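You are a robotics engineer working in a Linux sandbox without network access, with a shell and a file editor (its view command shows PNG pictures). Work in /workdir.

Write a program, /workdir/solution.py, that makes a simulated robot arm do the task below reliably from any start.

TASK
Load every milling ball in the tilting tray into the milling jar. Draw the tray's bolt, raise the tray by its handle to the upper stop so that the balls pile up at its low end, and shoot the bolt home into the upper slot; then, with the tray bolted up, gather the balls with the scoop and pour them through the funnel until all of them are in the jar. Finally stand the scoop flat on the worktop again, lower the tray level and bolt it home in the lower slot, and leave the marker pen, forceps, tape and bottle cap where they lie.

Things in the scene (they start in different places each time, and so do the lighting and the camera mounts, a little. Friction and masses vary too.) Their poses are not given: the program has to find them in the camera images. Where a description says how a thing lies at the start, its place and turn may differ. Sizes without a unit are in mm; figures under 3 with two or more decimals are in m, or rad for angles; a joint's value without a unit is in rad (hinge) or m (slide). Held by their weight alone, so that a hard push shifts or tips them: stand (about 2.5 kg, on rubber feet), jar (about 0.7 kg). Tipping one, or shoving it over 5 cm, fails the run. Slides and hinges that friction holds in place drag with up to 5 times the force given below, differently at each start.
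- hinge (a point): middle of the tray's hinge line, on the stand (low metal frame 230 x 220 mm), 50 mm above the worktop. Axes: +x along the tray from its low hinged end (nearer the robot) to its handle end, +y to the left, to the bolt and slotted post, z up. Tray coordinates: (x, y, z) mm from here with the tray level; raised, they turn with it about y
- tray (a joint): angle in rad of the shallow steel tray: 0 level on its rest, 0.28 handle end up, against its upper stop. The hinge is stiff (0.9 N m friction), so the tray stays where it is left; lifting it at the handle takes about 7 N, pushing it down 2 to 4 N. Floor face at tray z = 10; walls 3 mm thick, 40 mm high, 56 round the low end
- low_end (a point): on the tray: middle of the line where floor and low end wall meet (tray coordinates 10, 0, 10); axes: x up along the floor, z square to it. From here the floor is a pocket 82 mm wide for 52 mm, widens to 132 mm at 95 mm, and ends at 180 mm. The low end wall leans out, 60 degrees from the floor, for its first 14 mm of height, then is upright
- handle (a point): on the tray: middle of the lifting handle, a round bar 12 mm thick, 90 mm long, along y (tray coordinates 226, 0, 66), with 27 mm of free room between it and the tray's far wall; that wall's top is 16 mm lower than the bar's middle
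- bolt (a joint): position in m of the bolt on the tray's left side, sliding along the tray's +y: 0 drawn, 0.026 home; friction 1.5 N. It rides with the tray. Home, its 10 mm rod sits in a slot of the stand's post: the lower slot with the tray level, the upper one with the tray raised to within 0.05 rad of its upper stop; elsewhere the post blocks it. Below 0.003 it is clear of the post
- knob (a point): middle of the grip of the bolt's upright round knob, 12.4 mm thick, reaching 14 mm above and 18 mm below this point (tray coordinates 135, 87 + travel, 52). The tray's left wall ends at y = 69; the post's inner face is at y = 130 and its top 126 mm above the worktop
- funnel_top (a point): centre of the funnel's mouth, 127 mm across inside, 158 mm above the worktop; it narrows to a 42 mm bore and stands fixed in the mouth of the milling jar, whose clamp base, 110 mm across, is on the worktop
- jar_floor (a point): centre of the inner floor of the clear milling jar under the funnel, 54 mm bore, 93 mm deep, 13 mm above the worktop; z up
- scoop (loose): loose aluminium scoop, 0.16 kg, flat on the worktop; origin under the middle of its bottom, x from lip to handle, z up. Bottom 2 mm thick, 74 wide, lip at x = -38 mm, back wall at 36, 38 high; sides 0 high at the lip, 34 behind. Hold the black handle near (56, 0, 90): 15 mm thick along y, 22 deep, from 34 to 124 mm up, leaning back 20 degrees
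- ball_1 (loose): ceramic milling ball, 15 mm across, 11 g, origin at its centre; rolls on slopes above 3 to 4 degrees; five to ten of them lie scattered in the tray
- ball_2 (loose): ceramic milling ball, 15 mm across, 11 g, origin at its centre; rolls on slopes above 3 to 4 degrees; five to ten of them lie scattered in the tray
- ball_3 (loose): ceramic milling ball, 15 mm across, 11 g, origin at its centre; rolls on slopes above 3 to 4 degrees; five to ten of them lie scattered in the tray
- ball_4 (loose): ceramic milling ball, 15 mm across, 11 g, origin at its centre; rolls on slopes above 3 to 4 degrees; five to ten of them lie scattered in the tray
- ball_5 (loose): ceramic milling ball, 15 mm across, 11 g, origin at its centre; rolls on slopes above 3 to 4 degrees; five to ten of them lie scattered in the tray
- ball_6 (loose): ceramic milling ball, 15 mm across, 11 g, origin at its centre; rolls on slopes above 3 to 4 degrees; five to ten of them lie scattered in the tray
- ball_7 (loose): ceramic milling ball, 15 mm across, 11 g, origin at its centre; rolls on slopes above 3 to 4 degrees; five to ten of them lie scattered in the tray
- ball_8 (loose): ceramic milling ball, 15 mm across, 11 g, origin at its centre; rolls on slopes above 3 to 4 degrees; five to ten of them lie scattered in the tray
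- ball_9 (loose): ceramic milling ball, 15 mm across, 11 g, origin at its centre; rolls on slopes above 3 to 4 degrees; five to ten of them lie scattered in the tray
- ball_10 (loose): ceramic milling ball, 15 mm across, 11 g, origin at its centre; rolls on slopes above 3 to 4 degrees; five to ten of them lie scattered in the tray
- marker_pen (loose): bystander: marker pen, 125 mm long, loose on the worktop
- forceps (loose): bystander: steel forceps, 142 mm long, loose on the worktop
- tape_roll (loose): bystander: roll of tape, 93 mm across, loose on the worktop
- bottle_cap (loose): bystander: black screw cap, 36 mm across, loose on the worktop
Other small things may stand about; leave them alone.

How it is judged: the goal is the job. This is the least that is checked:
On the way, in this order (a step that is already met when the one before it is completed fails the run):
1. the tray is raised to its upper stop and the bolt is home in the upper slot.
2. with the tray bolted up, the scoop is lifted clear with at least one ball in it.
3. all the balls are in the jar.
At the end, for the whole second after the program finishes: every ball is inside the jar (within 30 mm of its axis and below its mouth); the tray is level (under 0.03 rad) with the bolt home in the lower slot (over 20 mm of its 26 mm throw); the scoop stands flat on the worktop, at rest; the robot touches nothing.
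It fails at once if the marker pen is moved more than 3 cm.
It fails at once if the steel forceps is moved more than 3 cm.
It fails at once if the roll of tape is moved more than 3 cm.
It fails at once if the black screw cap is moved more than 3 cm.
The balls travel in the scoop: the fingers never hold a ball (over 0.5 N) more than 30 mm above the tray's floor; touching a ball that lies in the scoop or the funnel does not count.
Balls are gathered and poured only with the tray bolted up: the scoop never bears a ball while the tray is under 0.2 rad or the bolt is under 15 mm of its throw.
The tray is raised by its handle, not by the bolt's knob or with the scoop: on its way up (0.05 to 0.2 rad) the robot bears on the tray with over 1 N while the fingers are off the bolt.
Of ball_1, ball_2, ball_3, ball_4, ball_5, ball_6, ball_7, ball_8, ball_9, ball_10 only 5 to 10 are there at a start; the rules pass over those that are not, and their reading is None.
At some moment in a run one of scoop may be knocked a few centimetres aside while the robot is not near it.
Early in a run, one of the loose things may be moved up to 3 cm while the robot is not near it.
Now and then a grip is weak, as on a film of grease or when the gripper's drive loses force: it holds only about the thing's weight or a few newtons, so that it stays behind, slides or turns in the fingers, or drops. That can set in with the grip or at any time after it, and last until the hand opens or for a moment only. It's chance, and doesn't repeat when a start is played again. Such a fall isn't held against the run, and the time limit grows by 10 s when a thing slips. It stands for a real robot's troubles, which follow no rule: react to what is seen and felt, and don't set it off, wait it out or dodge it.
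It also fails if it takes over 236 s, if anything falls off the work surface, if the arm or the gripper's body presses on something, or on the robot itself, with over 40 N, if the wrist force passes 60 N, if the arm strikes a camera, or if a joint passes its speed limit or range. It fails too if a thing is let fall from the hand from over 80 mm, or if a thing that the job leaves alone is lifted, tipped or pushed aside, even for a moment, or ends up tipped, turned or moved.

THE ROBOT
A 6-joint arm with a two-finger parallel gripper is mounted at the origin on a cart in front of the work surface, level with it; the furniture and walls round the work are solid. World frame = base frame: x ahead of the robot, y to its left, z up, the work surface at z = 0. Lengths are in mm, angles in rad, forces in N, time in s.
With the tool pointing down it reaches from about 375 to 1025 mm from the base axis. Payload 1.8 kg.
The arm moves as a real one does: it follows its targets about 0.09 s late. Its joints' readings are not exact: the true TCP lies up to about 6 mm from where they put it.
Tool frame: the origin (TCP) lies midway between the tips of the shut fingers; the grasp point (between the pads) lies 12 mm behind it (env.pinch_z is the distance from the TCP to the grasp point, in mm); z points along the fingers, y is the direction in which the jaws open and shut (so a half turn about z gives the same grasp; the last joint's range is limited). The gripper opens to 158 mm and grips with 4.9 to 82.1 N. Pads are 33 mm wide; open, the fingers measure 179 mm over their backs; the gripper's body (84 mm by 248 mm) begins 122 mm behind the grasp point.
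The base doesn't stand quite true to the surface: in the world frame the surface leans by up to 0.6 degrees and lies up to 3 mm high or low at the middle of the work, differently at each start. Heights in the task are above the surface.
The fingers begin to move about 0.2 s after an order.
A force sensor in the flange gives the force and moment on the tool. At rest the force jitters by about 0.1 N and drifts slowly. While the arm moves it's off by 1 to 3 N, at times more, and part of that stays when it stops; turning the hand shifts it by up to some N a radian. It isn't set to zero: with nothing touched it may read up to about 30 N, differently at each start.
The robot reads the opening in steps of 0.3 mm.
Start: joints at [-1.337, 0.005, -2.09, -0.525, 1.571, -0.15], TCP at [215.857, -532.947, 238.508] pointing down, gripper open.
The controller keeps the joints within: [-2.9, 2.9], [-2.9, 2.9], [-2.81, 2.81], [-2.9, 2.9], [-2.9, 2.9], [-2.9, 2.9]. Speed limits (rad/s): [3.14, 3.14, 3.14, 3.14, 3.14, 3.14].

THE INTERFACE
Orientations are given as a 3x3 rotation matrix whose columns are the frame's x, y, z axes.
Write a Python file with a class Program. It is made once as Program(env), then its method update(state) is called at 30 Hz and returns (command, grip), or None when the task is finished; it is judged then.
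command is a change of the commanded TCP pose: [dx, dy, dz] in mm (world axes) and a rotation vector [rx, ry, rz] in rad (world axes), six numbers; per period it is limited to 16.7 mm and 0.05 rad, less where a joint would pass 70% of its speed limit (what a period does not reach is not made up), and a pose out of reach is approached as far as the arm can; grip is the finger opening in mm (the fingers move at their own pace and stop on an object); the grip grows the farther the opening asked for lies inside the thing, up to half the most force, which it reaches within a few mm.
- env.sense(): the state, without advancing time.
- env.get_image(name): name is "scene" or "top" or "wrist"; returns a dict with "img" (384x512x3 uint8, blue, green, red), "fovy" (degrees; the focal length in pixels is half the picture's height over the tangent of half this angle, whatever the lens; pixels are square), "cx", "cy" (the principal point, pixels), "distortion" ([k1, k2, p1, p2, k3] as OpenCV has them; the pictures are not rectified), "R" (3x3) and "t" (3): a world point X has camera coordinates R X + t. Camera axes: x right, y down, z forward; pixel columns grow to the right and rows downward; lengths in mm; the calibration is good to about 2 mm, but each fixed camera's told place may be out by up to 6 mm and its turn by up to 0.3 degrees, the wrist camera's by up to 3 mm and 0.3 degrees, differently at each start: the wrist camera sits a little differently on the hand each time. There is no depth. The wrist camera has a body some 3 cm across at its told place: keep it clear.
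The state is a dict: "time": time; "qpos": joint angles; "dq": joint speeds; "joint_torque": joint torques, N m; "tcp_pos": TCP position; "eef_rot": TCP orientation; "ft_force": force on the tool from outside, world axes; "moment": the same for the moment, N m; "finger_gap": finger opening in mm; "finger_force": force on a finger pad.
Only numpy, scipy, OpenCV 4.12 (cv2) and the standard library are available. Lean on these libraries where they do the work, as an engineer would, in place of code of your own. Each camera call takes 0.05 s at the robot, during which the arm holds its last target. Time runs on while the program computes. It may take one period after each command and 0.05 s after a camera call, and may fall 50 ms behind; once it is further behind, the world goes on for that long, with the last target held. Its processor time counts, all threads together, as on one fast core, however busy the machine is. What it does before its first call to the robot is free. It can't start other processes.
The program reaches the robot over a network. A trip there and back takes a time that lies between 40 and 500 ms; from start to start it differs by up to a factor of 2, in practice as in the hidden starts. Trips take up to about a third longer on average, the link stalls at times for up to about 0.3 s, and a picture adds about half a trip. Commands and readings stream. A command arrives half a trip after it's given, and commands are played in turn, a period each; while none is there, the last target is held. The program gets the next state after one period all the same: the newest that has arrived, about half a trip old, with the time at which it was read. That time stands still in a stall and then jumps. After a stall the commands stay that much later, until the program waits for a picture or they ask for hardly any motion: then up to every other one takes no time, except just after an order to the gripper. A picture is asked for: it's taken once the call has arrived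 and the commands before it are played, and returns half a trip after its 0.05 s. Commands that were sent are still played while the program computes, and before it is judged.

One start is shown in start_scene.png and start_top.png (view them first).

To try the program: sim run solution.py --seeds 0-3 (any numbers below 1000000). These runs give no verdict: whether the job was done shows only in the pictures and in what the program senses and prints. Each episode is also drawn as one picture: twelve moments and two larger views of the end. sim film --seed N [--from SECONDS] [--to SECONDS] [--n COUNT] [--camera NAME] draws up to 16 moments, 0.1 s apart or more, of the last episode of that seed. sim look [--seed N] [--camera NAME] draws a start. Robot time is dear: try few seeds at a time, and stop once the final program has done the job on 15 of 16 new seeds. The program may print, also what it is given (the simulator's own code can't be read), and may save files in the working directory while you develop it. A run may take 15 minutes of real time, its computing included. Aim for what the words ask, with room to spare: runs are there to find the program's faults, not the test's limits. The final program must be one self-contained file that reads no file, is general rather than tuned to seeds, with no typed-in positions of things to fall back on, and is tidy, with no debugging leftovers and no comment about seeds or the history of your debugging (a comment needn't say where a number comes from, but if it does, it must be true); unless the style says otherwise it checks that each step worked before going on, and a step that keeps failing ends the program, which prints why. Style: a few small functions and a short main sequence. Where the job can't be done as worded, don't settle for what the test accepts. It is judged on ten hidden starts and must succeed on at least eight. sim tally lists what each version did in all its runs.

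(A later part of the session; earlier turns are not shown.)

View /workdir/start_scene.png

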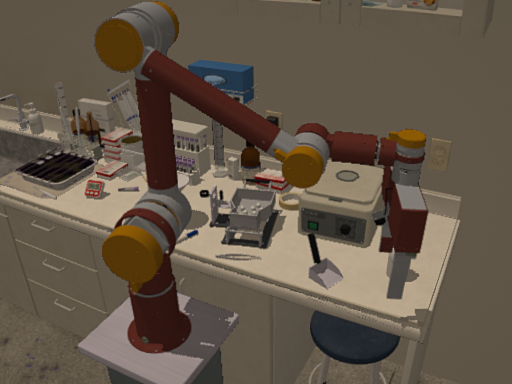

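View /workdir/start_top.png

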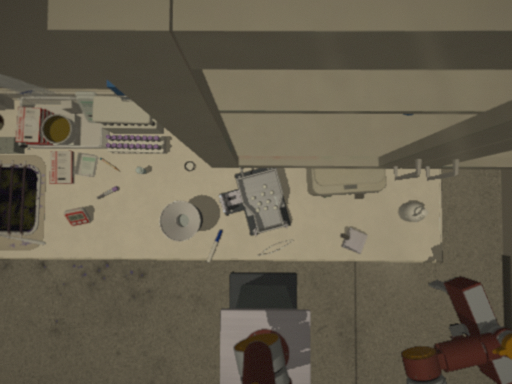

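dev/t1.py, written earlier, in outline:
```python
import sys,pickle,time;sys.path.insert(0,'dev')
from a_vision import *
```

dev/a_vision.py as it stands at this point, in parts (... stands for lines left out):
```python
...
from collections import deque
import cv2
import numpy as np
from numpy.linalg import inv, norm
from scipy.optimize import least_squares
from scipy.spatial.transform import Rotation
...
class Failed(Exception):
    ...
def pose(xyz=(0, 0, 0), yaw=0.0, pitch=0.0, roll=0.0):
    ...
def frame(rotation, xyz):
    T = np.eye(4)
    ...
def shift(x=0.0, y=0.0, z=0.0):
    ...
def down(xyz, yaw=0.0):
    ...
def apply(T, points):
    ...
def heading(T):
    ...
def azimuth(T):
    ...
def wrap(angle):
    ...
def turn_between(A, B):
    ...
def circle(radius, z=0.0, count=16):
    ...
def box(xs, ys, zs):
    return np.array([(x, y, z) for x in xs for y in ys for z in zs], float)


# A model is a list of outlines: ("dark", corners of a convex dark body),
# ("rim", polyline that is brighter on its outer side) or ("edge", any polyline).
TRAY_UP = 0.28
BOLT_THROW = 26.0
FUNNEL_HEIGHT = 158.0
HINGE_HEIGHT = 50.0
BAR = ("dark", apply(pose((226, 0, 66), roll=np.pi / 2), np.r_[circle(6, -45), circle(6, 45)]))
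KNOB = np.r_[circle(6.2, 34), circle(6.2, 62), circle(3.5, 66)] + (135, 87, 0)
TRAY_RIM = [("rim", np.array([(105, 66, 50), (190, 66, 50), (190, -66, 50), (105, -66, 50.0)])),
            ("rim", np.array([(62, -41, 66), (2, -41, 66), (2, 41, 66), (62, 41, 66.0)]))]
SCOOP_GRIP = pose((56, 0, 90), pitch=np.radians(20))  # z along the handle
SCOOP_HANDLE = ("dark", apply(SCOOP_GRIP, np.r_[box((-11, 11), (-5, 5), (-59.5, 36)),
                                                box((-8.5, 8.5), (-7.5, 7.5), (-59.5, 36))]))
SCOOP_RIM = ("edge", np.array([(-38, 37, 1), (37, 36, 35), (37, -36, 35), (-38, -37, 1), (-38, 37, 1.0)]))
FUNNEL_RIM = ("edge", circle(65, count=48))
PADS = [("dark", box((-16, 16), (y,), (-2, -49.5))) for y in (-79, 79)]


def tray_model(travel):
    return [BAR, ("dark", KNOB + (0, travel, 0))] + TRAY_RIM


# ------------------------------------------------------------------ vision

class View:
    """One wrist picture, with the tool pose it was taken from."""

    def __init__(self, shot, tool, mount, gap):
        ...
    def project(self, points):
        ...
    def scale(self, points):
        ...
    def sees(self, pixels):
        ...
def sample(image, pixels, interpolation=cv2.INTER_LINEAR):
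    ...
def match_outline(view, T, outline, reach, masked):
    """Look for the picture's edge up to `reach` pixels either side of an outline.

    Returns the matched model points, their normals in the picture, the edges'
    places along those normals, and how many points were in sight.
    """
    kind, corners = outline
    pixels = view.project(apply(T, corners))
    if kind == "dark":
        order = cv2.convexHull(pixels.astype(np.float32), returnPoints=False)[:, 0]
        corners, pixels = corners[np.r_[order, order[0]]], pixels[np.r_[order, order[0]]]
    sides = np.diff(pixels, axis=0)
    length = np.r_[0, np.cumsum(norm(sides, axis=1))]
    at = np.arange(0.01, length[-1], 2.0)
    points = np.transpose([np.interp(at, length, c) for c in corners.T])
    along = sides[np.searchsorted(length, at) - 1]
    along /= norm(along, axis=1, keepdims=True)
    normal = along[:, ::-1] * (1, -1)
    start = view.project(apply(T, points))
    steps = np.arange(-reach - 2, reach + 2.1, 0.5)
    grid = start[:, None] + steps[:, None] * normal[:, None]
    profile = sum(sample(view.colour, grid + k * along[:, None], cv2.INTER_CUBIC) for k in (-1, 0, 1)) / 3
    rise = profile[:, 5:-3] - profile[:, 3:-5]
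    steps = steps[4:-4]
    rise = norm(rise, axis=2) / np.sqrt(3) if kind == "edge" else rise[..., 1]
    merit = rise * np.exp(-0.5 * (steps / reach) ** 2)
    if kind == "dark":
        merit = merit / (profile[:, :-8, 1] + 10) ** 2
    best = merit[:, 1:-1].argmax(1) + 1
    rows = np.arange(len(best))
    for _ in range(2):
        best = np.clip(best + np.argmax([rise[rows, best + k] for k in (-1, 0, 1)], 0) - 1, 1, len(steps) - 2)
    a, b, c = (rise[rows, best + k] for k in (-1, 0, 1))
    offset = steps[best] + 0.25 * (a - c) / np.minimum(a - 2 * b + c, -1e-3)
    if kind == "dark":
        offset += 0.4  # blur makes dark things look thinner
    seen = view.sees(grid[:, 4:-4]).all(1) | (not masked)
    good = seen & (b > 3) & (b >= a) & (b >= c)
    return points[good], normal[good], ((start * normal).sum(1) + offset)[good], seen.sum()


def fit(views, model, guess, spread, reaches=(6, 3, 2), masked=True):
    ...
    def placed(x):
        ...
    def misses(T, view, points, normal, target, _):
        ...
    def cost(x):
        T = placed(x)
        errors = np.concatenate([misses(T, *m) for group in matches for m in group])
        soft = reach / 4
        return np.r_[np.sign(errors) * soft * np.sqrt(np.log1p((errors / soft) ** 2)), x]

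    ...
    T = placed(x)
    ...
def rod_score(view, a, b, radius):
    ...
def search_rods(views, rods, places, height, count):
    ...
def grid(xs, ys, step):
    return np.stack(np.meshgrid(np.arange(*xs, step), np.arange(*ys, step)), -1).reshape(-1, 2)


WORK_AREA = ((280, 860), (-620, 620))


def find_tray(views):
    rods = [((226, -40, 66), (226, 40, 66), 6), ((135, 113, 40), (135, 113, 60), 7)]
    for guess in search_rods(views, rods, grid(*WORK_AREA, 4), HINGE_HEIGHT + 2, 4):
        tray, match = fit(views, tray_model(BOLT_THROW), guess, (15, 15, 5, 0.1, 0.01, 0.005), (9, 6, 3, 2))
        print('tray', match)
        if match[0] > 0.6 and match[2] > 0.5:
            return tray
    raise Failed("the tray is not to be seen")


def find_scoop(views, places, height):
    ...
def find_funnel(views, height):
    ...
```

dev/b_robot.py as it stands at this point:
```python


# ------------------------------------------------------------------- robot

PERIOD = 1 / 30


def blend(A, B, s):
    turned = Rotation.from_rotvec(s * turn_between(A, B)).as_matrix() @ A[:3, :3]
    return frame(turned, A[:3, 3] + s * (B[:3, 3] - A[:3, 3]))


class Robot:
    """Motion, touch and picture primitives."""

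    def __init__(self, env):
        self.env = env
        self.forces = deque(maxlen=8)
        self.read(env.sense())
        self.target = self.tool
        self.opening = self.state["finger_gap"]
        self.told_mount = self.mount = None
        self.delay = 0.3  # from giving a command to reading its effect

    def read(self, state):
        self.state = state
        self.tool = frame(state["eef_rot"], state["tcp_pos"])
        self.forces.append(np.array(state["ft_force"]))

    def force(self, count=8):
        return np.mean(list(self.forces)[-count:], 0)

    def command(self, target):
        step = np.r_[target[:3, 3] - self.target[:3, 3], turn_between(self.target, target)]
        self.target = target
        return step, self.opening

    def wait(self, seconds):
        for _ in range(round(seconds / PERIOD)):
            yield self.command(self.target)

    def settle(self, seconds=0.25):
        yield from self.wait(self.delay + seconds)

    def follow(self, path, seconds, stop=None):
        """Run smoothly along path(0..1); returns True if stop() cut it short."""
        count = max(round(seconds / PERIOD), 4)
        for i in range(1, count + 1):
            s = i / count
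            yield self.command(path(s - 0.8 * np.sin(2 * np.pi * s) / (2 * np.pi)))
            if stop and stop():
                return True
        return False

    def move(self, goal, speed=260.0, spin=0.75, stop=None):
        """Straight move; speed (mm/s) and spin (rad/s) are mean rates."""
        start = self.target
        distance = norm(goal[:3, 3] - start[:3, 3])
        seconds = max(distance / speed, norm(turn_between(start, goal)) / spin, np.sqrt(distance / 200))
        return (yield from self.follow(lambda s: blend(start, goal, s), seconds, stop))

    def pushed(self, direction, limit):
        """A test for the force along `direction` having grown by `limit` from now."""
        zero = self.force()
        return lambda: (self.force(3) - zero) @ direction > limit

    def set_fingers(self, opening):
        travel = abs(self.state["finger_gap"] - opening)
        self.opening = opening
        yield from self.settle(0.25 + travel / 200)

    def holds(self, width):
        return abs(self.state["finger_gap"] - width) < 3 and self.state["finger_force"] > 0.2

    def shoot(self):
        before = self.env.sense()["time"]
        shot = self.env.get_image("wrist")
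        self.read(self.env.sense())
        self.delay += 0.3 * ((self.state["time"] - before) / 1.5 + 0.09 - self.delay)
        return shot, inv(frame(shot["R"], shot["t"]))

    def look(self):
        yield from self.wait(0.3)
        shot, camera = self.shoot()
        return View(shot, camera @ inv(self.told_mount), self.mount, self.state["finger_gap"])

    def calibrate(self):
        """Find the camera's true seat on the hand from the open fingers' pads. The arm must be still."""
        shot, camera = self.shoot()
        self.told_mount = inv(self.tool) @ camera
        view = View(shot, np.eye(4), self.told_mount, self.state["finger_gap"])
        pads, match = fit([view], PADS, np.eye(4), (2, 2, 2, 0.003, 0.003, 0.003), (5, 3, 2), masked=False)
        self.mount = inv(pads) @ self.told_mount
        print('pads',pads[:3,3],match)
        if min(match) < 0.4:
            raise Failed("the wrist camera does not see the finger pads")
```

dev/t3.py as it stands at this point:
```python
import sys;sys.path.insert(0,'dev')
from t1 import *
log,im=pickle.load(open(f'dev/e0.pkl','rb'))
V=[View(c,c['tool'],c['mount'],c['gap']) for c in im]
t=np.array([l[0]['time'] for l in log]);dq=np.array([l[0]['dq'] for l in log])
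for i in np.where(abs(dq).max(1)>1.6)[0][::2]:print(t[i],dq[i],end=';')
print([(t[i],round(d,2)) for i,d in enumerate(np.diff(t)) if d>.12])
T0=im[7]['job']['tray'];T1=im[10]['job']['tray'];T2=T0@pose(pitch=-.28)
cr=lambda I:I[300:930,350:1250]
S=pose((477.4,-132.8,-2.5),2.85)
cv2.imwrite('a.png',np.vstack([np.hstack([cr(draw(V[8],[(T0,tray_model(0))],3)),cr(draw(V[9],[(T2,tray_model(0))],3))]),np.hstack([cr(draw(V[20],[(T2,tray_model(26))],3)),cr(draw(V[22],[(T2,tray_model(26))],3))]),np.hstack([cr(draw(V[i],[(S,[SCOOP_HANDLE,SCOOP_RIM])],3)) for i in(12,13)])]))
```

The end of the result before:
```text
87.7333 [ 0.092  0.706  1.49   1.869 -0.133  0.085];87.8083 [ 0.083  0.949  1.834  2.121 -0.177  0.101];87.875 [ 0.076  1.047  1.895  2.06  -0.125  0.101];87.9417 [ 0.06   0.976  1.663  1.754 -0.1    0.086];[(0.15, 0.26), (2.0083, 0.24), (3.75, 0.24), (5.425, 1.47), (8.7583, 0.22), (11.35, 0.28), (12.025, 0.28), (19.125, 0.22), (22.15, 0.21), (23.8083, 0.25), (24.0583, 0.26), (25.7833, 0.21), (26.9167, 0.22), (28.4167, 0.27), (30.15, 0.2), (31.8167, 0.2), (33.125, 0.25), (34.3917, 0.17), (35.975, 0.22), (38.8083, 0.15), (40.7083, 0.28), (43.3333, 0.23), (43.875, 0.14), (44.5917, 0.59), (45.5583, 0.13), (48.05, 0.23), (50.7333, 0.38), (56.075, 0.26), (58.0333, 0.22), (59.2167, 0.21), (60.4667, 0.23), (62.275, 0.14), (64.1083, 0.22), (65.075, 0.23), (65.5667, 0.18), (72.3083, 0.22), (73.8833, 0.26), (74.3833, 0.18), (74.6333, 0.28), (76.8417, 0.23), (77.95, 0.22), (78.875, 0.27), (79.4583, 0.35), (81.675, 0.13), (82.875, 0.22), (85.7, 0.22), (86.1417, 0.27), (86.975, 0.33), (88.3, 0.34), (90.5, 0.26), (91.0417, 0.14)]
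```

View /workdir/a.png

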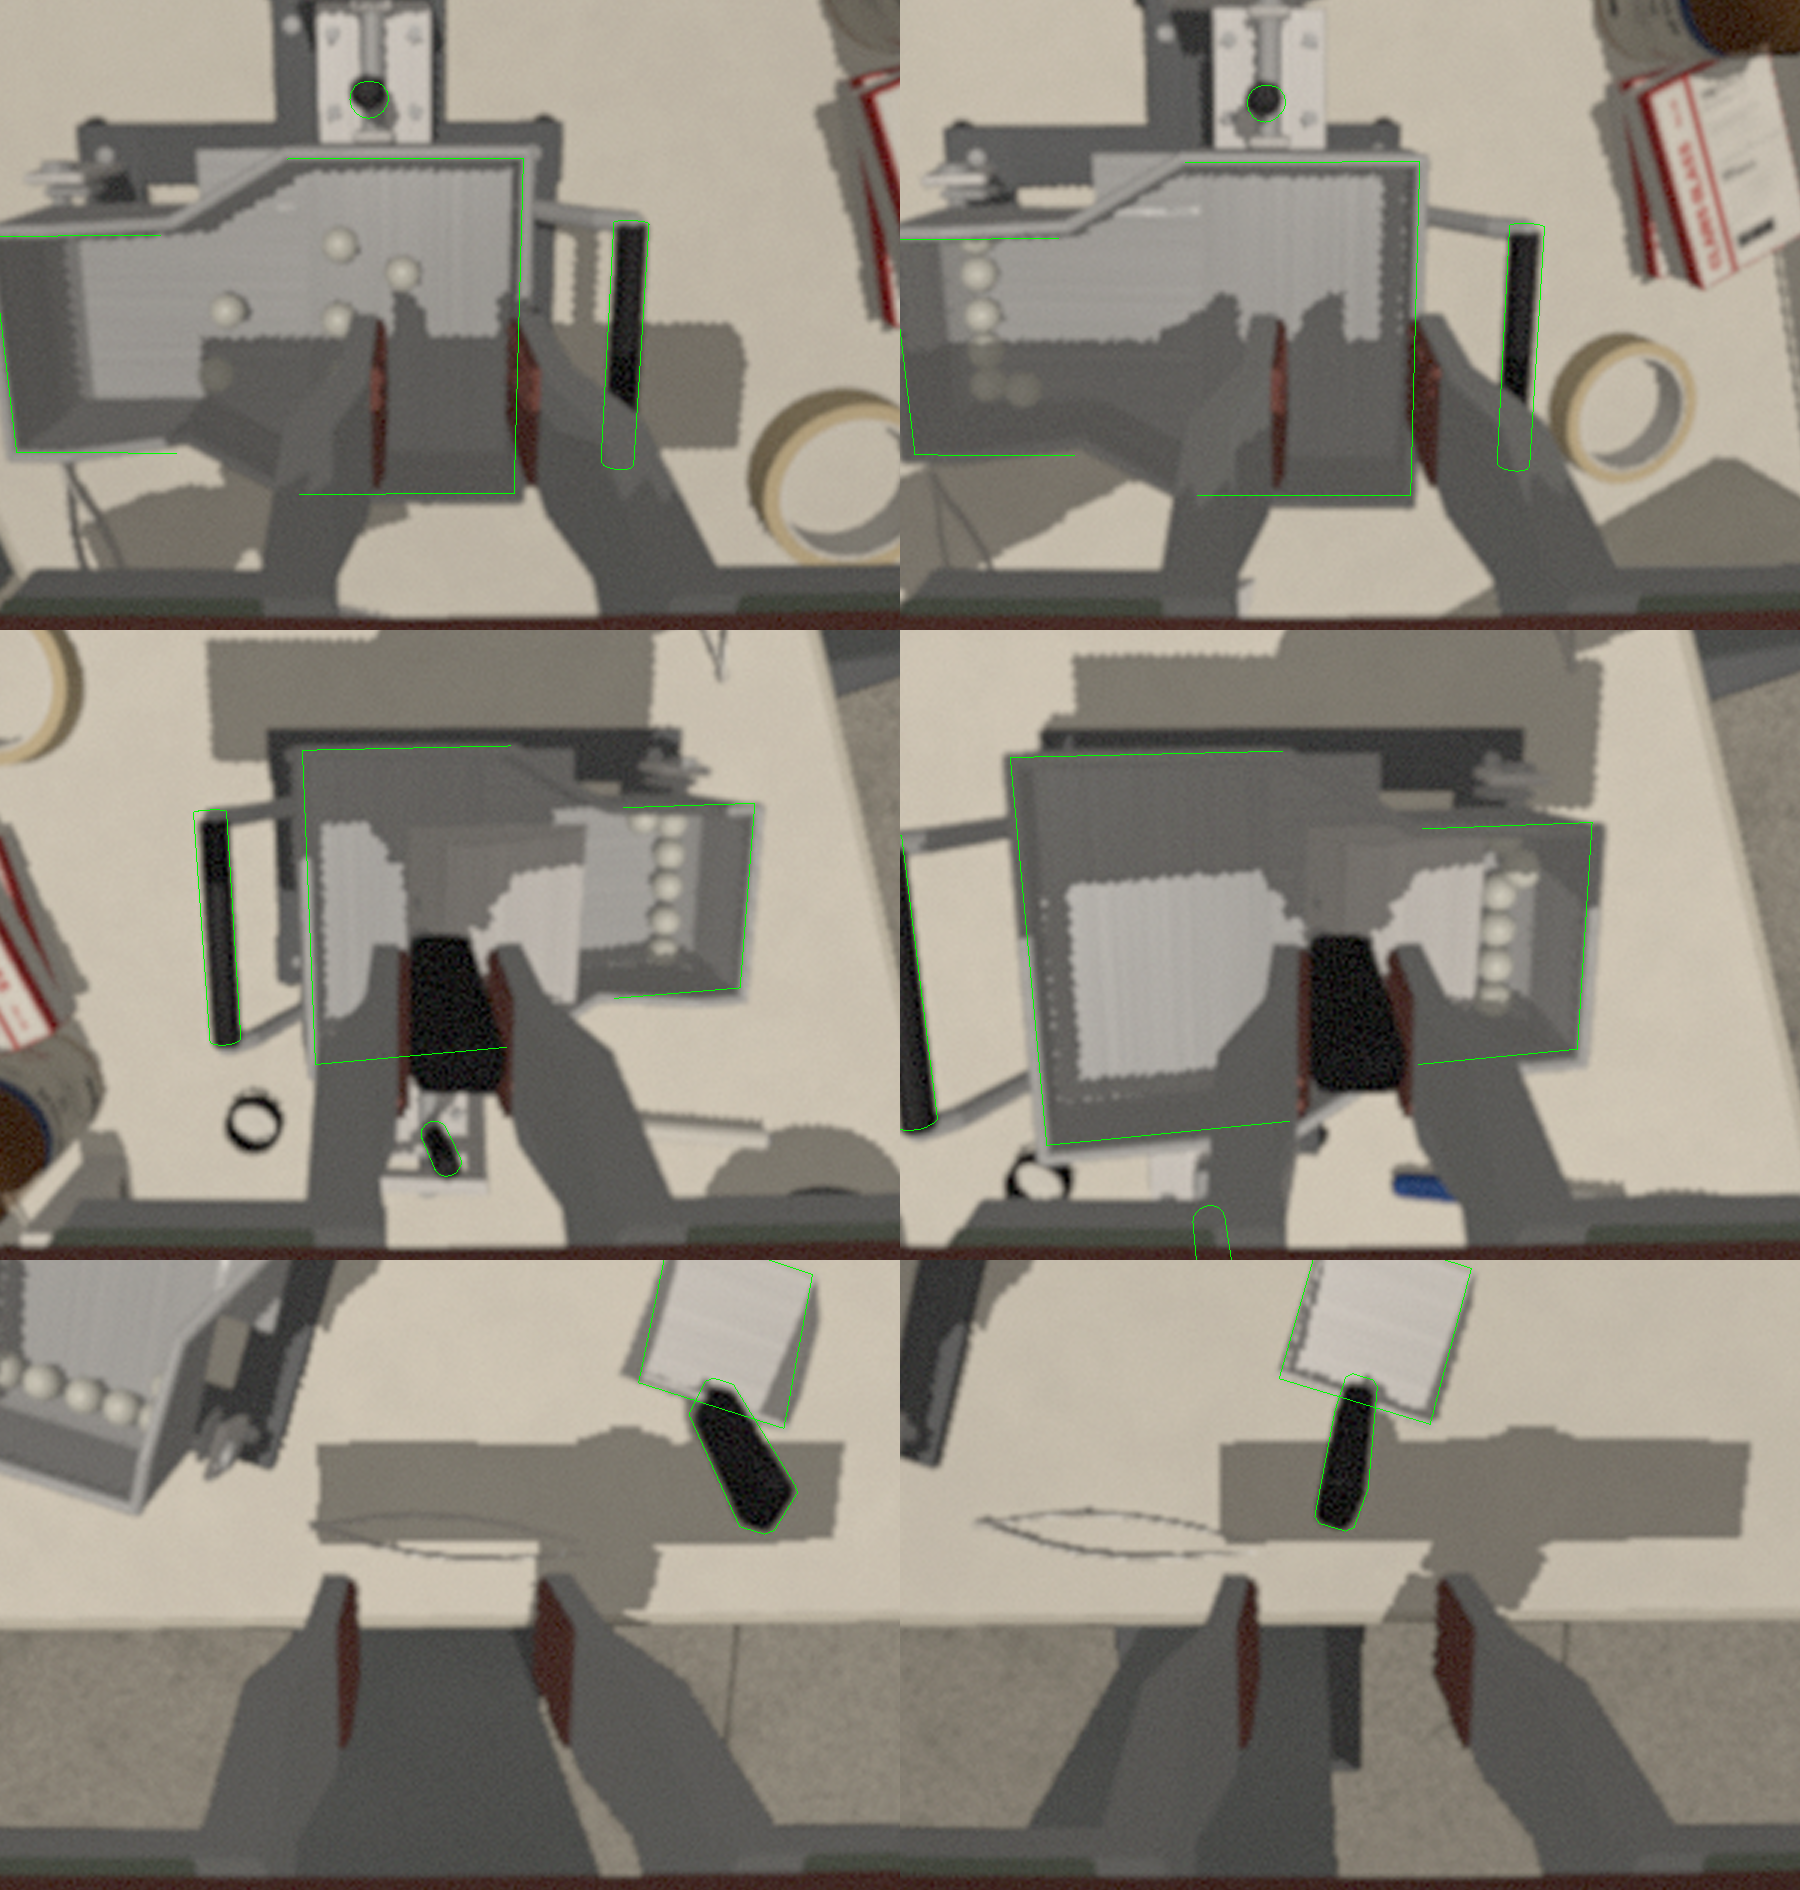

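```bash
cd /workdir; python3 - <<'E'
s=open('dev/a_vision.py').read()
s=s.replace("(y,), (-2, -49.5))","(y,), (-2.8, -50.3))")
s=s.replace("BAR = (\"dark\", apply(pose((226, 0, 66), roll=np.pi / 2), np.r_[circle(6, -45), circle(6, 45)]))","BAR = (\"dark\", apply(pose((226, 0, 66), roll=np.pi / 2), np.r_[circle(6, -44.5), circle(6, 44.5)]))")
s=s.replace("(-59.5, 36)","(-57.5, 36)")
s=s.replace('''    if kind == "dark":
        merit = merit''','''    if kind != "edge":
        merit = merit''')
s=s.replace("return np.r_[np.sign(errors) * soft * np.sqrt(np.log1p((errors / soft) ** 2)), x]","return np.r_[np.sign(errors) * soft * np.sqrt(np.log1p((errors / soft) ** 2)), 2 * x]")
a=s.index('def find_tray');s=s[:a]+'''def ring_score(view, centres, radius):
    """How much of a round outline there is about each of many points (about 0.5 at best)."""
    smooth = cv2.GaussianBlur(view.log, (0, 0), 0.8)
    slope = np.dstack([cv2.Sobel(smooth, -1, 1, 0), cv2.Sobel(smooth, -1, 0, 1)]) * view.free[..., None]
    slope /= norm(slope, axis=2, keepdims=True) + 0.12
    middles = view.project(centres)[:, None]
    pixels = view.project(centres[:, None] + radius)
    outward = (pixels - middles) / norm(pixels - middles, axis=2, keepdims=True)
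    slope = sample(slope, pixels)
    return (2 * (slope * outward).sum(2) ** 2 - 1.5 * (slope ** 2).sum(2)).mean(1)


def find_tray(views):
    rods = [((226, -40, 66), (226, 40, 66), 6), ((135, 111, 40), (135, 111, 60), 7)]
    for guess in search_rods(views, rods, grid(*WORK_AREA, 4), HINGE_HEIGHT + 2, 4):
        tray, match = fit(views, [BAR] + TRAY_RIM, guess, (15, 15, 5, 0.1, 0.005, 0.005), (9, 6, 3, 2))
        print('tray', np.round(match,2))
        if match[0] > 0.6 and match[1] > 0.5:
            return tray
    raise Failed("the tray is not to be seen")


def find_tray_angle(view, level):
    angles = np.arange(-0.02, TRAY_UP + 0.03, 0.01)
    ends = np.array([apply(level @ pose(pitch=-a), [(226, 5, 66), (226, 38, 66)]) for a in angles])
    guess = angles[rod_score(view, ends[:, 0], ends[:, 1], 6).argmax()]
    tray, match = fit([view], [BAR] + TRAY_RIM, level @ pose(pitch=-guess), (0.2, 0.2, 0.1, 1e-4, 0.05, 1e-4))
    print('angle',guess,-turn_between(np.eye(4), inv(level) @ tray)[1],np.round(match,2))
    if match[0] < 0.4:
        raise Failed("the tray's handle is not to be seen")
    return -turn_between(np.eye(4), inv(level) @ tray)[1]


def find_bolt(view, tray):
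    """The knob's offset along the tray, and the bolt's travel."""
    travels = np.arange(-3, BOLT_THROW + 4)
    ends = np.array([apply(tray, [(135, 87 + t, 44), (135, 87 + t, 62)]) for t in travels])
    guess = travels[rod_score(view, ends[:, 0], ends[:, 1], 6).argmax()]
    knob, match = fit([view], [KNOB], tray @ shift(y=guess), (2, 5, 0.05, 1e-4, 1e-4, 1e-4), (4, 2))
    print('bolt',guess,(inv(tray) @ knob)[:2, 3],np.round(match,2))
    if match[0] < 0.4:
        raise Failed("the bolt's knob is not to be seen")
    return (inv(tray) @ knob)[:2, 3]


def find_scoop(views, places, height):
    rods = [(*apply(SCOOP_GRIP, [(0, 0, -52), (0, 0, 28)]), 11)]
    best = (0.0, None)
    for guess in search_rods(views, rods, places, height, 8):
        scoop, _ = fit(views, [SCOOP_HANDLE], guess, (8, 8, 0.5, 0.2, 0.002, 0.002), (6, 3))
        scoop, match = fit(views, [SCOOP_HANDLE, SCOOP_RIM], scoop, (3, 3, 1, 0.05, 0.002, 0.002), (3, 2))
        merit = 0.7 * match[0] + 0.3 * match[1]
        if merit > best[0]:
            best = (merit, scoop)
        if merit > 0.75:
            break
    if best[1] is not None:print('scoop',round(best[0],2),best[1][:3,3],round(heading(best[1]),2))
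    return best[1] if best[0] > 0.55 else None


def find_funnel(views, height):
    places = grid(*WORK_AREA, 5)
    places = np.c_[places, np.full(len(places), height + FUNNEL_HEIGHT)]
    score = sum(ring_score(view, places, circle(65, count=20)[1:]) for view in views)
    funnel, match = fit(views, [FUNNEL_RIM], shift(*places[score.argmax()]), (8, 8, 3, 1e-4, 0.002, 0.002))
    print('funnel', funnel[:3,3], score.max(), score[norm(places-places[score.argmax()],axis=1)>30].max(), match)
    if match[0] < 0.6:
        raise Failed("the funnel is not to be seen")
    return shift(*funnel[:3, 3])


def find_balls(view, tray):
    """Places across the tray of the balls that lie against its low end wall."""
    places = np.c_[grid((11, 19), (-36, 37), 1), np.full(8 * 73, 17.5)]
    ring = circle(7.2)[1:] @ tray[:3, :3].T
    score = ring_score(view, apply(tray, places), ring)
    found = [];dbg=[]
    while score.max() > 0.12:
        dbg.append(round(float(score.max()),2))
        found.append(places[score.argmax(), 1])
        score[abs(places[:, 1] - found[-1]) < 12] = -1
    print('balls',found,dbg,round(float(score.max()),2))
    return found


def find_handle_in_hand(view):
    """How far the scoop's handle is from its proper place between the pads: (across, along) the fingers."""
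    ends = [("rim", np.array([(7.5, -6, 46), (7.5, 6, 46.0)])), ("rim", np.array([(-7.5, 6, -47), (-7.5, -6, -47.0)]))]
    T, match = fit([view], ends, view.tool, (10, 0.01, 30, 1e-4, 1e-4, 1e-4), (16, 8, 3), masked=False)
    print('inhand',(inv(view.tool) @ T)[[0, 2], 3],match)
    return (inv(view.tool) @ T)[[0, 2], 3]
'''
s=s.replace("KNOB = np.r_[circle(6.2, 34), circle(6.2, 62), circle(3.5, 66)] + (135, 87, 0)",'KNOB = ("dark", np.r_[circle(6, 34), circle(6, 62), circle(3.5, 65.5)] + (135, 87, 0))')
s=s.replace('''def tray_model(travel):
    return [BAR, ("dark", KNOB + (0, travel, 0))] + TRAY_RIM


''','')
open('dev/a_vision.py','w').write(s)

s=open('dev/b_robot.py').read()
a=s.index('    def follow');b=s.index('    def set_fingers')
s=s[:a]+'''    def follow(self, path, seconds):
        """Run smoothly along path(0..1)."""
        count = max(round(seconds / PERIOD), 4)
        for s in np.arange(1, count + 1) / count:
            yield self.command(path(s - 0.8 * np.sin(2 * np.pi * s) / (2 * np.pi)))

    def move(self, goal, speed=260.0, spin=0.75):
        """Straight move; speed (mm/s) and spin (rad/s) are mean rates."""
        start = self.target
        distance = norm(goal[:3, 3] - start[:3, 3])
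        turn = turn_between(start, goal)
        swing = distance + 300 * norm(turn[:2])  # tilting the tool swings the wrist
        seconds = max(distance / speed, norm(turn) / spin, np.sqrt(swing / 200))
        yield from self.follow(lambda s: blend(start, goal, s), seconds)

    def creep(self, path, seconds, stop):
        """Go along path(0..1) at an even pace until stop(); returns whether it stopped."""
        for s in np.linspace(0, 1, max(round(seconds / PERIOD), 2)):
            while self.stale > 1:
                yield self.command(self.target)
            yield self.command(path(s))
            if stop():
                return True
        return False

    def touch(self, direction, distance, limit=3.0, speed=7.0):
        """Creep until something pushes back; returns the tool's pose there, or None."""
        start, direction = self.target, np.asarray(direction, float)
        felt = self.resisted(direction, limit)
        if (yield from self.creep(lambda s: shift(*direction * distance * s) @ start, distance / speed, felt)):
            return self.tool
        return None

    def resisted(self, direction, limit):
        """A test for the force against `direction` having grown by `limit` from now."""
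        zero = self.force()
        return lambda: (zero - self.force(3)) @ direction > limit

'''+s[b:]
s=s.replace('''        self.read(env.sense())
        self.target''','''        self.state, self.stale = env.sense(), 0
        self.read(self.state)
        self.target''').replace('''        self.state = state
''','''        self.stale = self.stale + 1 if state["time"] == self.state["time"] else 0
        self.state = state
''').replace('''        yield from self.wait(self.delay + seconds)
''','''        yield from self.wait(self.delay + seconds)
        while self.stale > 1:
            yield self.command(self.target)
''')
s=s.replace('''        return abs(self.state["finger_gap"] - width) < 3 and self.state["finger_force"] > 0.2
''','''        return -3.5 < self.state["finger_gap"] - width < 1.5 and self.state["finger_force"] > 12

    def let_go(self, opening):
        """Take the strain off the arm first, so that it does not spring aside."""
        yield from self.settle(0.1)
        yield from self.move(self.tool)
        yield from self.set_fingers(opening)
''').replace("settle(0.25 + travel / 200)","settle(0.15 + travel / 200)")
open('dev/b_robot.py','w').write(s)
E
cat > dev/c_task.py <<'E'


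# -------------------------------------------------------------------- task

TRIES = 4
TRAVEL_HEIGHT = 260.0
HAND_ON_TRAY = down((0, 0, 0), np.pi / 2)  # jaws along the tray, camera on the bolt's side
PINCH = 11.5  # from the grasp point to the fingertips
CARRY_TILT = -0.2  # a scoop's tilt is positive with its lip down
DOWN = np.array([0, 0, -1.0])


def at_height(T, height):
    return frame(T[:3, :3], (T[0, 3], T[1, 3], height))


def pickup_heading(scoop, tray):
    """The way the handle must point for a grip on its front and back.

    The hand then leans along the handle, so it is made to lean across the bench's
    front, towards the tray's low end, as near to the robot as the wrist can come.
    """
    side = np.sign(tray[1, 3] - scoop[1, 3])
    for yaw in side * (np.pi / 2 + np.linspace(0.6, -0.5, 23)):
        if norm(apply(pose(scoop[:3, 3], yaw), (164, 0, 0))[:2]) > 410:
            break
    return yaw


class Job:
    def __init__(self, robot):
        self.robot = robot
        self.level = self.funnel = self.scoop = None  # poses: tray when level, funnel's mouth, scoop at rest
        self.angle = self.travel = self.knob_x = self.worktop = 0.0
        self.hold = self.seat = None  # tool in the scoop's frame; handle between the pads

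    def run(self):
        yield from self.survey()
        yield from self.measure_tray()
        yield from self.slide_bolt(0)
        yield from self.tilt_tray(TRAY_UP)
        yield from self.slide_bolt(BOLT_THROW)
        yield from self.load_jar()
        yield from self.slide_bolt(0)
        yield from self.tilt_tray(0)
        yield from self.slide_bolt(BOLT_THROW)
        yield from self.robot.move(at_height(self.robot.target, TRAVEL_HEIGHT))
        yield from self.robot.settle()
        print("Done: the balls are in the jar and the tray is bolted level.")

    # -- finding things

    def travel_to(self, goal, **pace):
        """Up, across and down, clear of everything on the bench."""
        robot = self.robot
        height = max(TRAVEL_HEIGHT, goal[2, 3])
        if robot.target[2, 3] < height - 15:
            yield from robot.move(at_height(robot.target, height))
        yield from robot.move(at_height(goal, height), **pace)
        yield from robot.move(goal)

    def sweep(self, stations):
        self.robot.opening = 0
        views = []
        for bearing, reach in stations:
            yield from self.robot.move(pose(yaw=bearing) @ down((reach, 0, 320)), 330)
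            views.append((yield from self.robot.look()))
        return views

    def beside_tray(self):
        places = grid(*WORK_AREA, 4)
        x, y, _ = apply(inv(self.level), np.c_[places, np.zeros(len(places))]).T
        return places[(abs(x - 150) > 150) | (abs(y) > 70)]

    def survey(self):
        robot = self.robot
        yield from robot.wait(0.2)
        robot.calibrate()
        views = yield from self.sweep([(-0.55, 450), (0.08, 510), (0.65, 460)])
        self.level = find_tray(views)
        self.worktop = self.level[2, 3] - HINGE_HEIGHT
        self.funnel = find_funnel(views, self.worktop)
        self.scoop = find_scoop(views, self.beside_tray(), self.worktop)
        yield from robot.settle(0.1)
        print('sync',robot.tool[:3,3]-robot.target[:3,3])
        robot.target = robot.tool  # at the start the arm sags a little from its target

    # -- tray and bolt

    @property
    def tray(self):
        return self.level @ pose(pitch=-self.angle)

    def on_tray(self, x, y, z):
        return self.tray @ shift(x, y, z) @ HAND_ON_TRAY

    def measure_tray(self):
        """Two close looks, then a touch on the handle for the height."""
        robot = self.robot
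        views = []
        for station in (self.level @ down((70, 10, 150)), self.on_tray(130, -20, 130)):
            yield from robot.move(station)
            views.append((yield from robot.look()))
        old=self.level
        self.level, match = fit(views, [BAR] + TRAY_RIM, self.level, (5, 5, 3, 0.03, 0.003, 0.003))
        yield from robot.move(self.on_tray(226, 20, 79))
        yield from robot.settle()
        contact = yield from robot.touch(DOWN, 14)
        if contact is None:
            raise Failed("the tray's handle is not where it was seen")
        print('level',self.level[:3,3],(inv(old)@self.level)[:3,3],Rotation.from_matrix(self.level[:3,:3]).as_euler('ZYX'),np.round(match,2),'touch',(inv(self.level) @ contact)[2, 3] - 72)
        self.level = shift(z=(inv(self.level) @ contact)[2, 3] - 72) @ self.level
        self.worktop = self.level[2, 3] - HINGE_HEIGHT
        self.travel = BOLT_THROW
        yield from robot.move(self.on_tray(226, 20, 100))

    def look_at_bolt(self):
        self.robot.opening = 34
        yield from self.robot.move(self.on_tray(135, 62 + self.travel, 105))
        self.knob_x, self.travel = find_bolt((yield from self.robot.look()), self.tray)

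    def slide_bolt(self, goal):
        robot = self.robot
        if robot.target[2, 3] > TRAVEL_HEIGHT - 15:
            robot.opening = 34
            yield from robot.move(at_height(self.on_tray(135, 62 + self.travel, 105), TRAVEL_HEIGHT))
        yield from self.look_at_bolt()
        for _ in range(TRIES):
            # Only the knob's top is gripped, off centre: the pads clear the wall and the post.
            place = (135 + self.knob_x, 82 + self.travel)
            yield from robot.move(self.on_tray(*place, 85))
            yield from robot.move(self.on_tray(*place, 54), 60)
            yield from robot.set_fingers(5)
            way = self.tray[:3, 1] * (1 if goal else -1)
            start, stroke = robot.target, abs(goal - self.travel)
            blocked = robot.resisted(way, 13)
            print(robot.state['time'],'bolt gap',robot.state['finger_gap'])
            yield from robot.creep(lambda s: shift(*way * (stroke + 14) * s) @ start, (stroke + 14) / 18,
                                   lambda: blocked() or (robot.tool - start)[:3, 3] @ way > stroke - 0.5)
            yield from robot.let_go(34)
            self.travel = np.clip((inv(self.tray) @ robot.target)[1, 3] - 82, 0, BOLT_THROW)
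            print('moved to',(inv(self.tray) @ robot.target)[1, 3] - 82)
            yield from robot.move(robot.target @ shift(z=-30))
            yield from self.look_at_bolt()
            if abs(self.travel - goal) < 2.5:
                return
            if goal and self.travel < 8:  # the post is in the way: the tray is short of its stop
                yield from self.tilt_tray(self.angle)
                yield from self.look_at_bolt()
        raise Failed(f"the bolt stays at {self.travel:.0f} mm instead of {goal:.0f} mm")

    def tilt_tray(self, goal):
        robot = self.robot
        way = 1 if goal else -1
        robot.opening = 34

        def hand(angle):
            return self.level @ pose(pitch=-angle) @ shift(226, 0, 53) @ HAND_ON_TRAY

        def hand_angle():
            x, _, z = (inv(self.level) @ robot.tool)[:3, 3]
            return np.arctan2(z, x) - np.arctan2(53, 226)

        for _ in range(TRIES):
            yield from robot.move(self.on_tray(226, 0, 100))
            yield from robot.move(hand(self.angle), 70)
            yield from robot.set_fingers(5)
            print(robot.state['time'],'bar gap',robot.state['finger_gap'])
            start = self.angle
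            near = start + way * max(way * (goal - start) - 0.015, 0)
            yield from robot.follow(lambda s: hand(start + s * (near - start)), abs(near - start) / 0.12)
            yield from robot.settle(0.1)
            stopped = robot.resisted(way * (self.level @ pose(pitch=-goal))[:3, 2], 5)
            s=yield from robot.creep(lambda s: hand(near + way * 0.07 * s), 2.5,
                                   lambda: stopped() or way * (hand_angle() - goal) > 0.006)
            print('hand angle',hand_angle(),s,stopped())
            yield from robot.let_go(34)
            yield from robot.move(robot.target @ shift(z=-50))
            self.angle = find_tray_angle((yield from robot.look()), self.level)
            if abs(self.angle - goal) < 0.025:
                self.angle = goal
                return
        raise Failed(f"the tray stays at {self.angle:.2f} rad instead of {goal:.2f} rad")

    # -- taking up and putting down the scoop

    def locate_scoop(self):
        robot = self.robot
        robot.opening = 0
        for _ in range(2):
            if self.scoop is not None:
                reach = max(norm(self.scoop[:2, 3]) - 40, 400)
                stations = [pose(yaw=azimuth(self.scoop)) @ down((reach, y, 230)) for y in (70, -70)]
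                stations.sort(key=lambda T: norm((T - robot.target)[:2, 3]))
                yield from self.travel_to(stations[0])
                views = [(yield from robot.look())]
                yield from robot.move(stations[1])
                views.append((yield from robot.look()))
                places = grid((-150, 150), (-150, 150), 3) + self.scoop[:2, 3]
                self.scoop = find_scoop(views, places, self.worktop)
                if self.scoop is not None:
                    return
            yield from robot.move(at_height(robot.target, 320))
            views = yield from self.sweep([(-0.7, 450), (-0.3, 420), (0.4, 420), (0.8, 480)])
            self.scoop = find_scoop(views, self.beside_tray(), self.worktop)
        raise Failed("the scoop is not to be seen standing on the worktop")

    def turn_scoop(self, yaw):
        """Turn the scoop on the spot, holding its handle by the sides."""
        robot = self.robot
        base = azimuth(self.scoop) - 0.19  # the tool's heading with the last joint in mid range

        def wrist(flip):
            return wrap(heading(self.scoop) + flip - base), wrap(yaw + flip - base)

        flip = min((0, np.pi), key=lambda f: np.ptp(wrist(f)) + 10 * (max(np.abs(wrist(f))) > 2.65))
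        turn = wrist(flip)[1] - wrist(flip)[0]
        hold = pose((56, 0, 90), pitch=-0.18) @ down((0, 0, -PINCH), flip)
        start = self.scoop
        robot.opening = 50
        yield from robot.move(start @ hold @ shift(z=-85), spin=1.0)
        yield from robot.move(start @ hold, 90)
        yield from robot.set_fingers(8)
        yield from robot.move(start @ shift(z=12) @ hold)
        yield from robot.follow(lambda s: start @ pose((0, 0, 12), s * turn) @ hold, 0.4 + abs(turn))
        yield from robot.settle(0.1)
        yield from robot.touch(DOWN, 14, speed=10)
        yield from robot.let_go(50)
        self.scoop = start @ pose(yaw=turn)
        yield from robot.move(robot.target @ shift(z=-85))

    def grasp(self):
        """Tool pose in the scoop's frame for the grip on the handle's front and back, camera outwards."""
        return SCOOP_GRIP @ down((0, 0, -PINCH), -np.sign(heading(self.scoop)) * np.pi / 2)

    def look_along_handle(self):
        """Hover over the handle and check that the scoop stands where it is thought to."""
        self.robot.opening = 50
        yield from self.robot.move(self.scoop @ self.grasp() @ shift(x=-25, z=-85), spin=1.0)
        view = yield from self.robot.look()
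        scoop, match = fit([view], [SCOOP_HANDLE, SCOOP_RIM], self.scoop, (6, 6, 0.2, 0.05, 0.001, 0.001))
        print('along',(inv(self.scoop)@scoop)[:3,3],heading(inv(self.scoop)@scoop),np.round(match,2))
        if match[0] > 0.6:
            self.scoop = scoop
        return match[0] > 0.6

    def take_scoop(self, in_place=False):
        robot = self.robot
        for _ in range(TRIES):
            if not in_place:
                yield from self.locate_scoop()
                yaw = pickup_heading(self.scoop, self.level)
                if abs(wrap(yaw - heading(self.scoop))) > 0.12:
                    yield from self.turn_scoop(yaw)
            in_place = yield from self.look_along_handle()
            if not in_place:
                continue
            self.hold = self.grasp()
            yield from robot.move(self.scoop @ self.hold @ shift(z=-60))
            yield from robot.move(self.scoop @ self.hold, 80)
            yield from robot.set_fingers(12)
            self.seat = find_handle_in_hand((yield from robot.look()))
            self.hold = self.hold @ shift(-self.seat[0], 0, -self.seat[1])
            self.scoop = robot.target @ inv(self.hold)
            yield from robot.move(shift(z=20) @ robot.target)
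            if not self.slipped((yield from robot.look())):
                return
            in_place = yield from self.put_scoop_down()
        raise Failed("the scoop cannot be picked up")

    def slipped(self, view):
        """Whether the grip has given way; the scoop's place in the hand is brought up to date."""
        if not self.robot.holds(22):
            print('WEAK',self.robot.state['time'],self.robot.state['finger_gap'],self.robot.state['finger_force'])
        if self.robot.state["finger_gap"] < 18:
            return True
        across, along = find_handle_in_hand(view) - self.seat
        moved = abs(across) > 2 or abs(along) > 4
        if moved:
            print('SLIP',self.robot.state['time'])
            self.hold = self.hold @ shift(-across, 0, -along)
            self.seat = self.seat + (across, along)
        return moved or not self.robot.holds(22)

    def put_scoop_down(self):
        """Returns whether the scoop is seen standing where it was put."""
        robot = self.robot
        if robot.state["finger_gap"] < 18:
            robot.opening = 50
            return False
        above = shift(z=10) @ self.scoop @ self.hold
        if norm((above - robot.target)[:2, 3]) > 30:
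            yield from self.travel_to(shift(z=15) @ above)
        yield from robot.move(above)
        yield from robot.settle(0.1)
        contact = yield from robot.touch(DOWN, 25, speed=9)
        print('put',contact is not None and (contact-self.scoop@self.hold)[2,3])
        yield from robot.let_go(50)
        yield from robot.move(robot.target @ shift(z=-60))
        return (yield from self.look_along_handle())

    # -- the balls

    def lip_at(self, base, x, y, z, tilt):
        """Tool pose that puts the middle of the scoop's lip at a point of the frame `base`."""
        return base @ pose((x, y, z), pitch=-tilt) @ shift(x=38) @ self.hold

    def lip_in_tray(self):
        return apply(inv(self.tray) @ self.robot.tool @ inv(self.hold), (-38, 0, 0))

    def gather(self, y):
        """Slide the lip under the pile, then up the end wall until the balls have rolled back."""
        robot, tray = self.robot, self.tray
        tilt = 0.1
        yield from robot.move(self.lip_at(tray, 82, y, 85, tilt))
        yield from robot.move(self.lip_at(tray, 82, y, 17, tilt), 90)
        yield from robot.settle()
        if (yield from robot.touch(-tray[:3, 2], 16, 2.5, 6)) is None:
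            yield from robot.move(self.lip_at(tray, 82, y, 85, tilt))
            return False
        floor = self.lip_in_tray()[2]
        yield from robot.move(self.lip_at(tray, 82, y, floor, tilt))
        yield from robot.move(self.lip_at(tray, 24, y, floor, tilt), 30)
        yield from robot.touch(-tray[:3, 0], 24, 7, 10)
        corner = self.lip_in_tray()[0]
        print(robot.state['time'],'floor',floor-10,'corner',corner-10)
        wall = min(corner, 13) - 6.5
        yield from robot.move(self.lip_at(tray, corner + 0.5, y, floor + 0.5, tilt))
        yield from robot.move(self.lip_at(tray, wall, y, floor + 15, tilt - 0.05), 15)
        back = CARRY_TILT - self.angle
        yield from robot.follow(lambda s: self.lip_at(tray, wall, y, floor + 15 + 27 * s,
                                                      tilt - 0.05 + s * (back - tilt + 0.05)), 2.2)
        yield from robot.wait(0.5)
        # Backing off below the rim lets a ball that is only riding on the edge drop into the tray.
        yield from robot.move(self.lip_at(tray, wall + 30, 0, floor + 44, back), 40)
        yield from robot.move(shift(z=50) @ robot.target, 70)
        return True

    def pour(self):
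        robot = self.robot
        mouth = pose(self.funnel[:3, 3], azimuth(self.funnel))
        over = self.lip_at(mouth, 22, 0, 45, CARRY_TILT)
        yield from robot.move(at_height(robot.target, over[2, 3]), 110)
        yield from robot.move(over, 160)
        slipped = self.slipped((yield from robot.look()))
        yield from robot.move(self.lip_at(mouth, 22, 0, 9, -0.05))
        yield from robot.follow(lambda s: self.lip_at(mouth, 22, 0, 9 - 3 * s, -0.05 + 0.3 * s), 2.0)
        yield from robot.move(self.lip_at(mouth, 20, 0, 3, 0.45), spin=0.3)
        yield from robot.wait(0.6)
        yield from robot.move(self.lip_at(mouth, 75, 0, 45, 0.3))
        yield from robot.look()
        return not slipped

    def load_jar(self):
        robot = self.robot
        yield from self.take_scoop()
        for _ in range(7):
            camera_side = np.sign(self.hold[1, 0])
            yield from self.travel_to(self.lip_at(self.tray, 85, -55 * camera_side, 115, 0.1))
            view = yield from robot.look()
            balls = find_balls(view, self.tray)
            if not balls:
                break
            firm = not self.slipped(view) and (yield from self.gather(np.clip(np.mean(balls) / 10, -2.5, 2.5)))
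            firm = firm and not self.slipped((yield from robot.look())) and (yield from self.pour())
            if not firm:
                yield from self.take_scoop((yield from self.put_scoop_down()))
        else:
            raise Failed("balls remain in the tray")
        self.slipped(view)
        if not (yield from self.put_scoop_down()):
            yield from self.locate_scoop()
        yield from robot.move(at_height(robot.target, TRAVEL_HEIGHT))


class Program:
    def __init__(self, env):
        self.robot = Robot(env)
        self.steps = Job(self.robot).run()

    def update(self, state):
        self.robot.read(state)
        try:
            return next(self.steps, None)
        except Failed as why:
            print(f"Stopped: {why}.")
            return None
E
cat > dev/t4.py <<'E'
import sys;sys.path.insert(0,'dev')
from t1 import *
log,im=pickle.load(open(f'dev/e0.pkl','rb'))
V=[View(c,c['tool'],c['mount'],c['gap']) for c in im]
T0=im[7]['job']['tray'];T2=T0@pose(pitch=-.28)
for i in range(18,34):find_handle_in_hand(V[i])
for i in(20,21,32,33,9,8):find_balls(V[i],T2 if i!=8 else T0)
for i in(8,9,11):find_tray_angle(V[i],T0);find_bolt(V[i],T2 if i!=8 else T0)
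find_funnel(V[1:4],5);find_tray(V[1:4]);find_scoop(V[12:14],grid((350,550),(-250,0),3),7)
E
python3 dev/t4.py
```

```text
inhand [-4.342  7.316] [0.6, 0.9]
inhand [-4.436  7.489] [0.6, 0.9]
inhand [-4.046  6.605] [0.5, 0.9]
inhand [-4.003  5.793] [0.6, 0.7]
inhand [-4.26   7.035] [0.6, 0.9]
inhand [-4.115  6.574] [0.6, 0.9]
inhand [-4.124  6.776] [0.6, 0.9]
inhand [-3.847  6.054] [0.6, 0.9]
inhand [-3.87   6.094] [0.6, 0.9]
inhand [-4.323  7.316] [0.6, 0.9]
inhand [-4.295  7.079] [0.6, 0.9]
inhand [-4.343  7.175] [0.6, 0.9]
inhand [-3.932  6.463] [0.6, 0.9]
inhand [-4.089  6.625] [0.6, 0.9]
inhand [-4.277  7.068] [0.6, 0.9]
inhand [-4.213  7.07 ] [0.6, 0.9]
balls [5.0, 22.0, -11.0, -26.0] [0.27, 0.27, 0.22, 0.14] 0.1
balls [22.0, 5.0, -11.0, 36.0] [0.29, 0.28, 0.26, 0.15] -0.01
balls [24.0] [0.19] 0.1
balls [24.0] [0.23] 0.12
balls [17.0, 0.0, -32.0] [0.28, 0.28, 0.13] -0.05
balls [] [] 0.02
angle -0.02 0.001248550680615638 [1.   0.83 0.82]
bolt 0.0 [-0.208  2.359] [1.]
angle 0.24000000000000002 0.2978522912477486 [0.87 0.74 0.66]
bolt 1.0 [-0.806  1.524] [1.]
angle 0.26 0.2959696719193666 [0.76 0.75 0.73]
bolt 21.0 [-0.524 23.905] [1.]
funnel [409.007 433.247 165.161] 0.42262977168645777 0.12740666805048112 [0.944954128440367]
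tray [0.98 0.87 0.55]
scoop 0.71 [ 475.412 -130.744    6.959] 2.86
```

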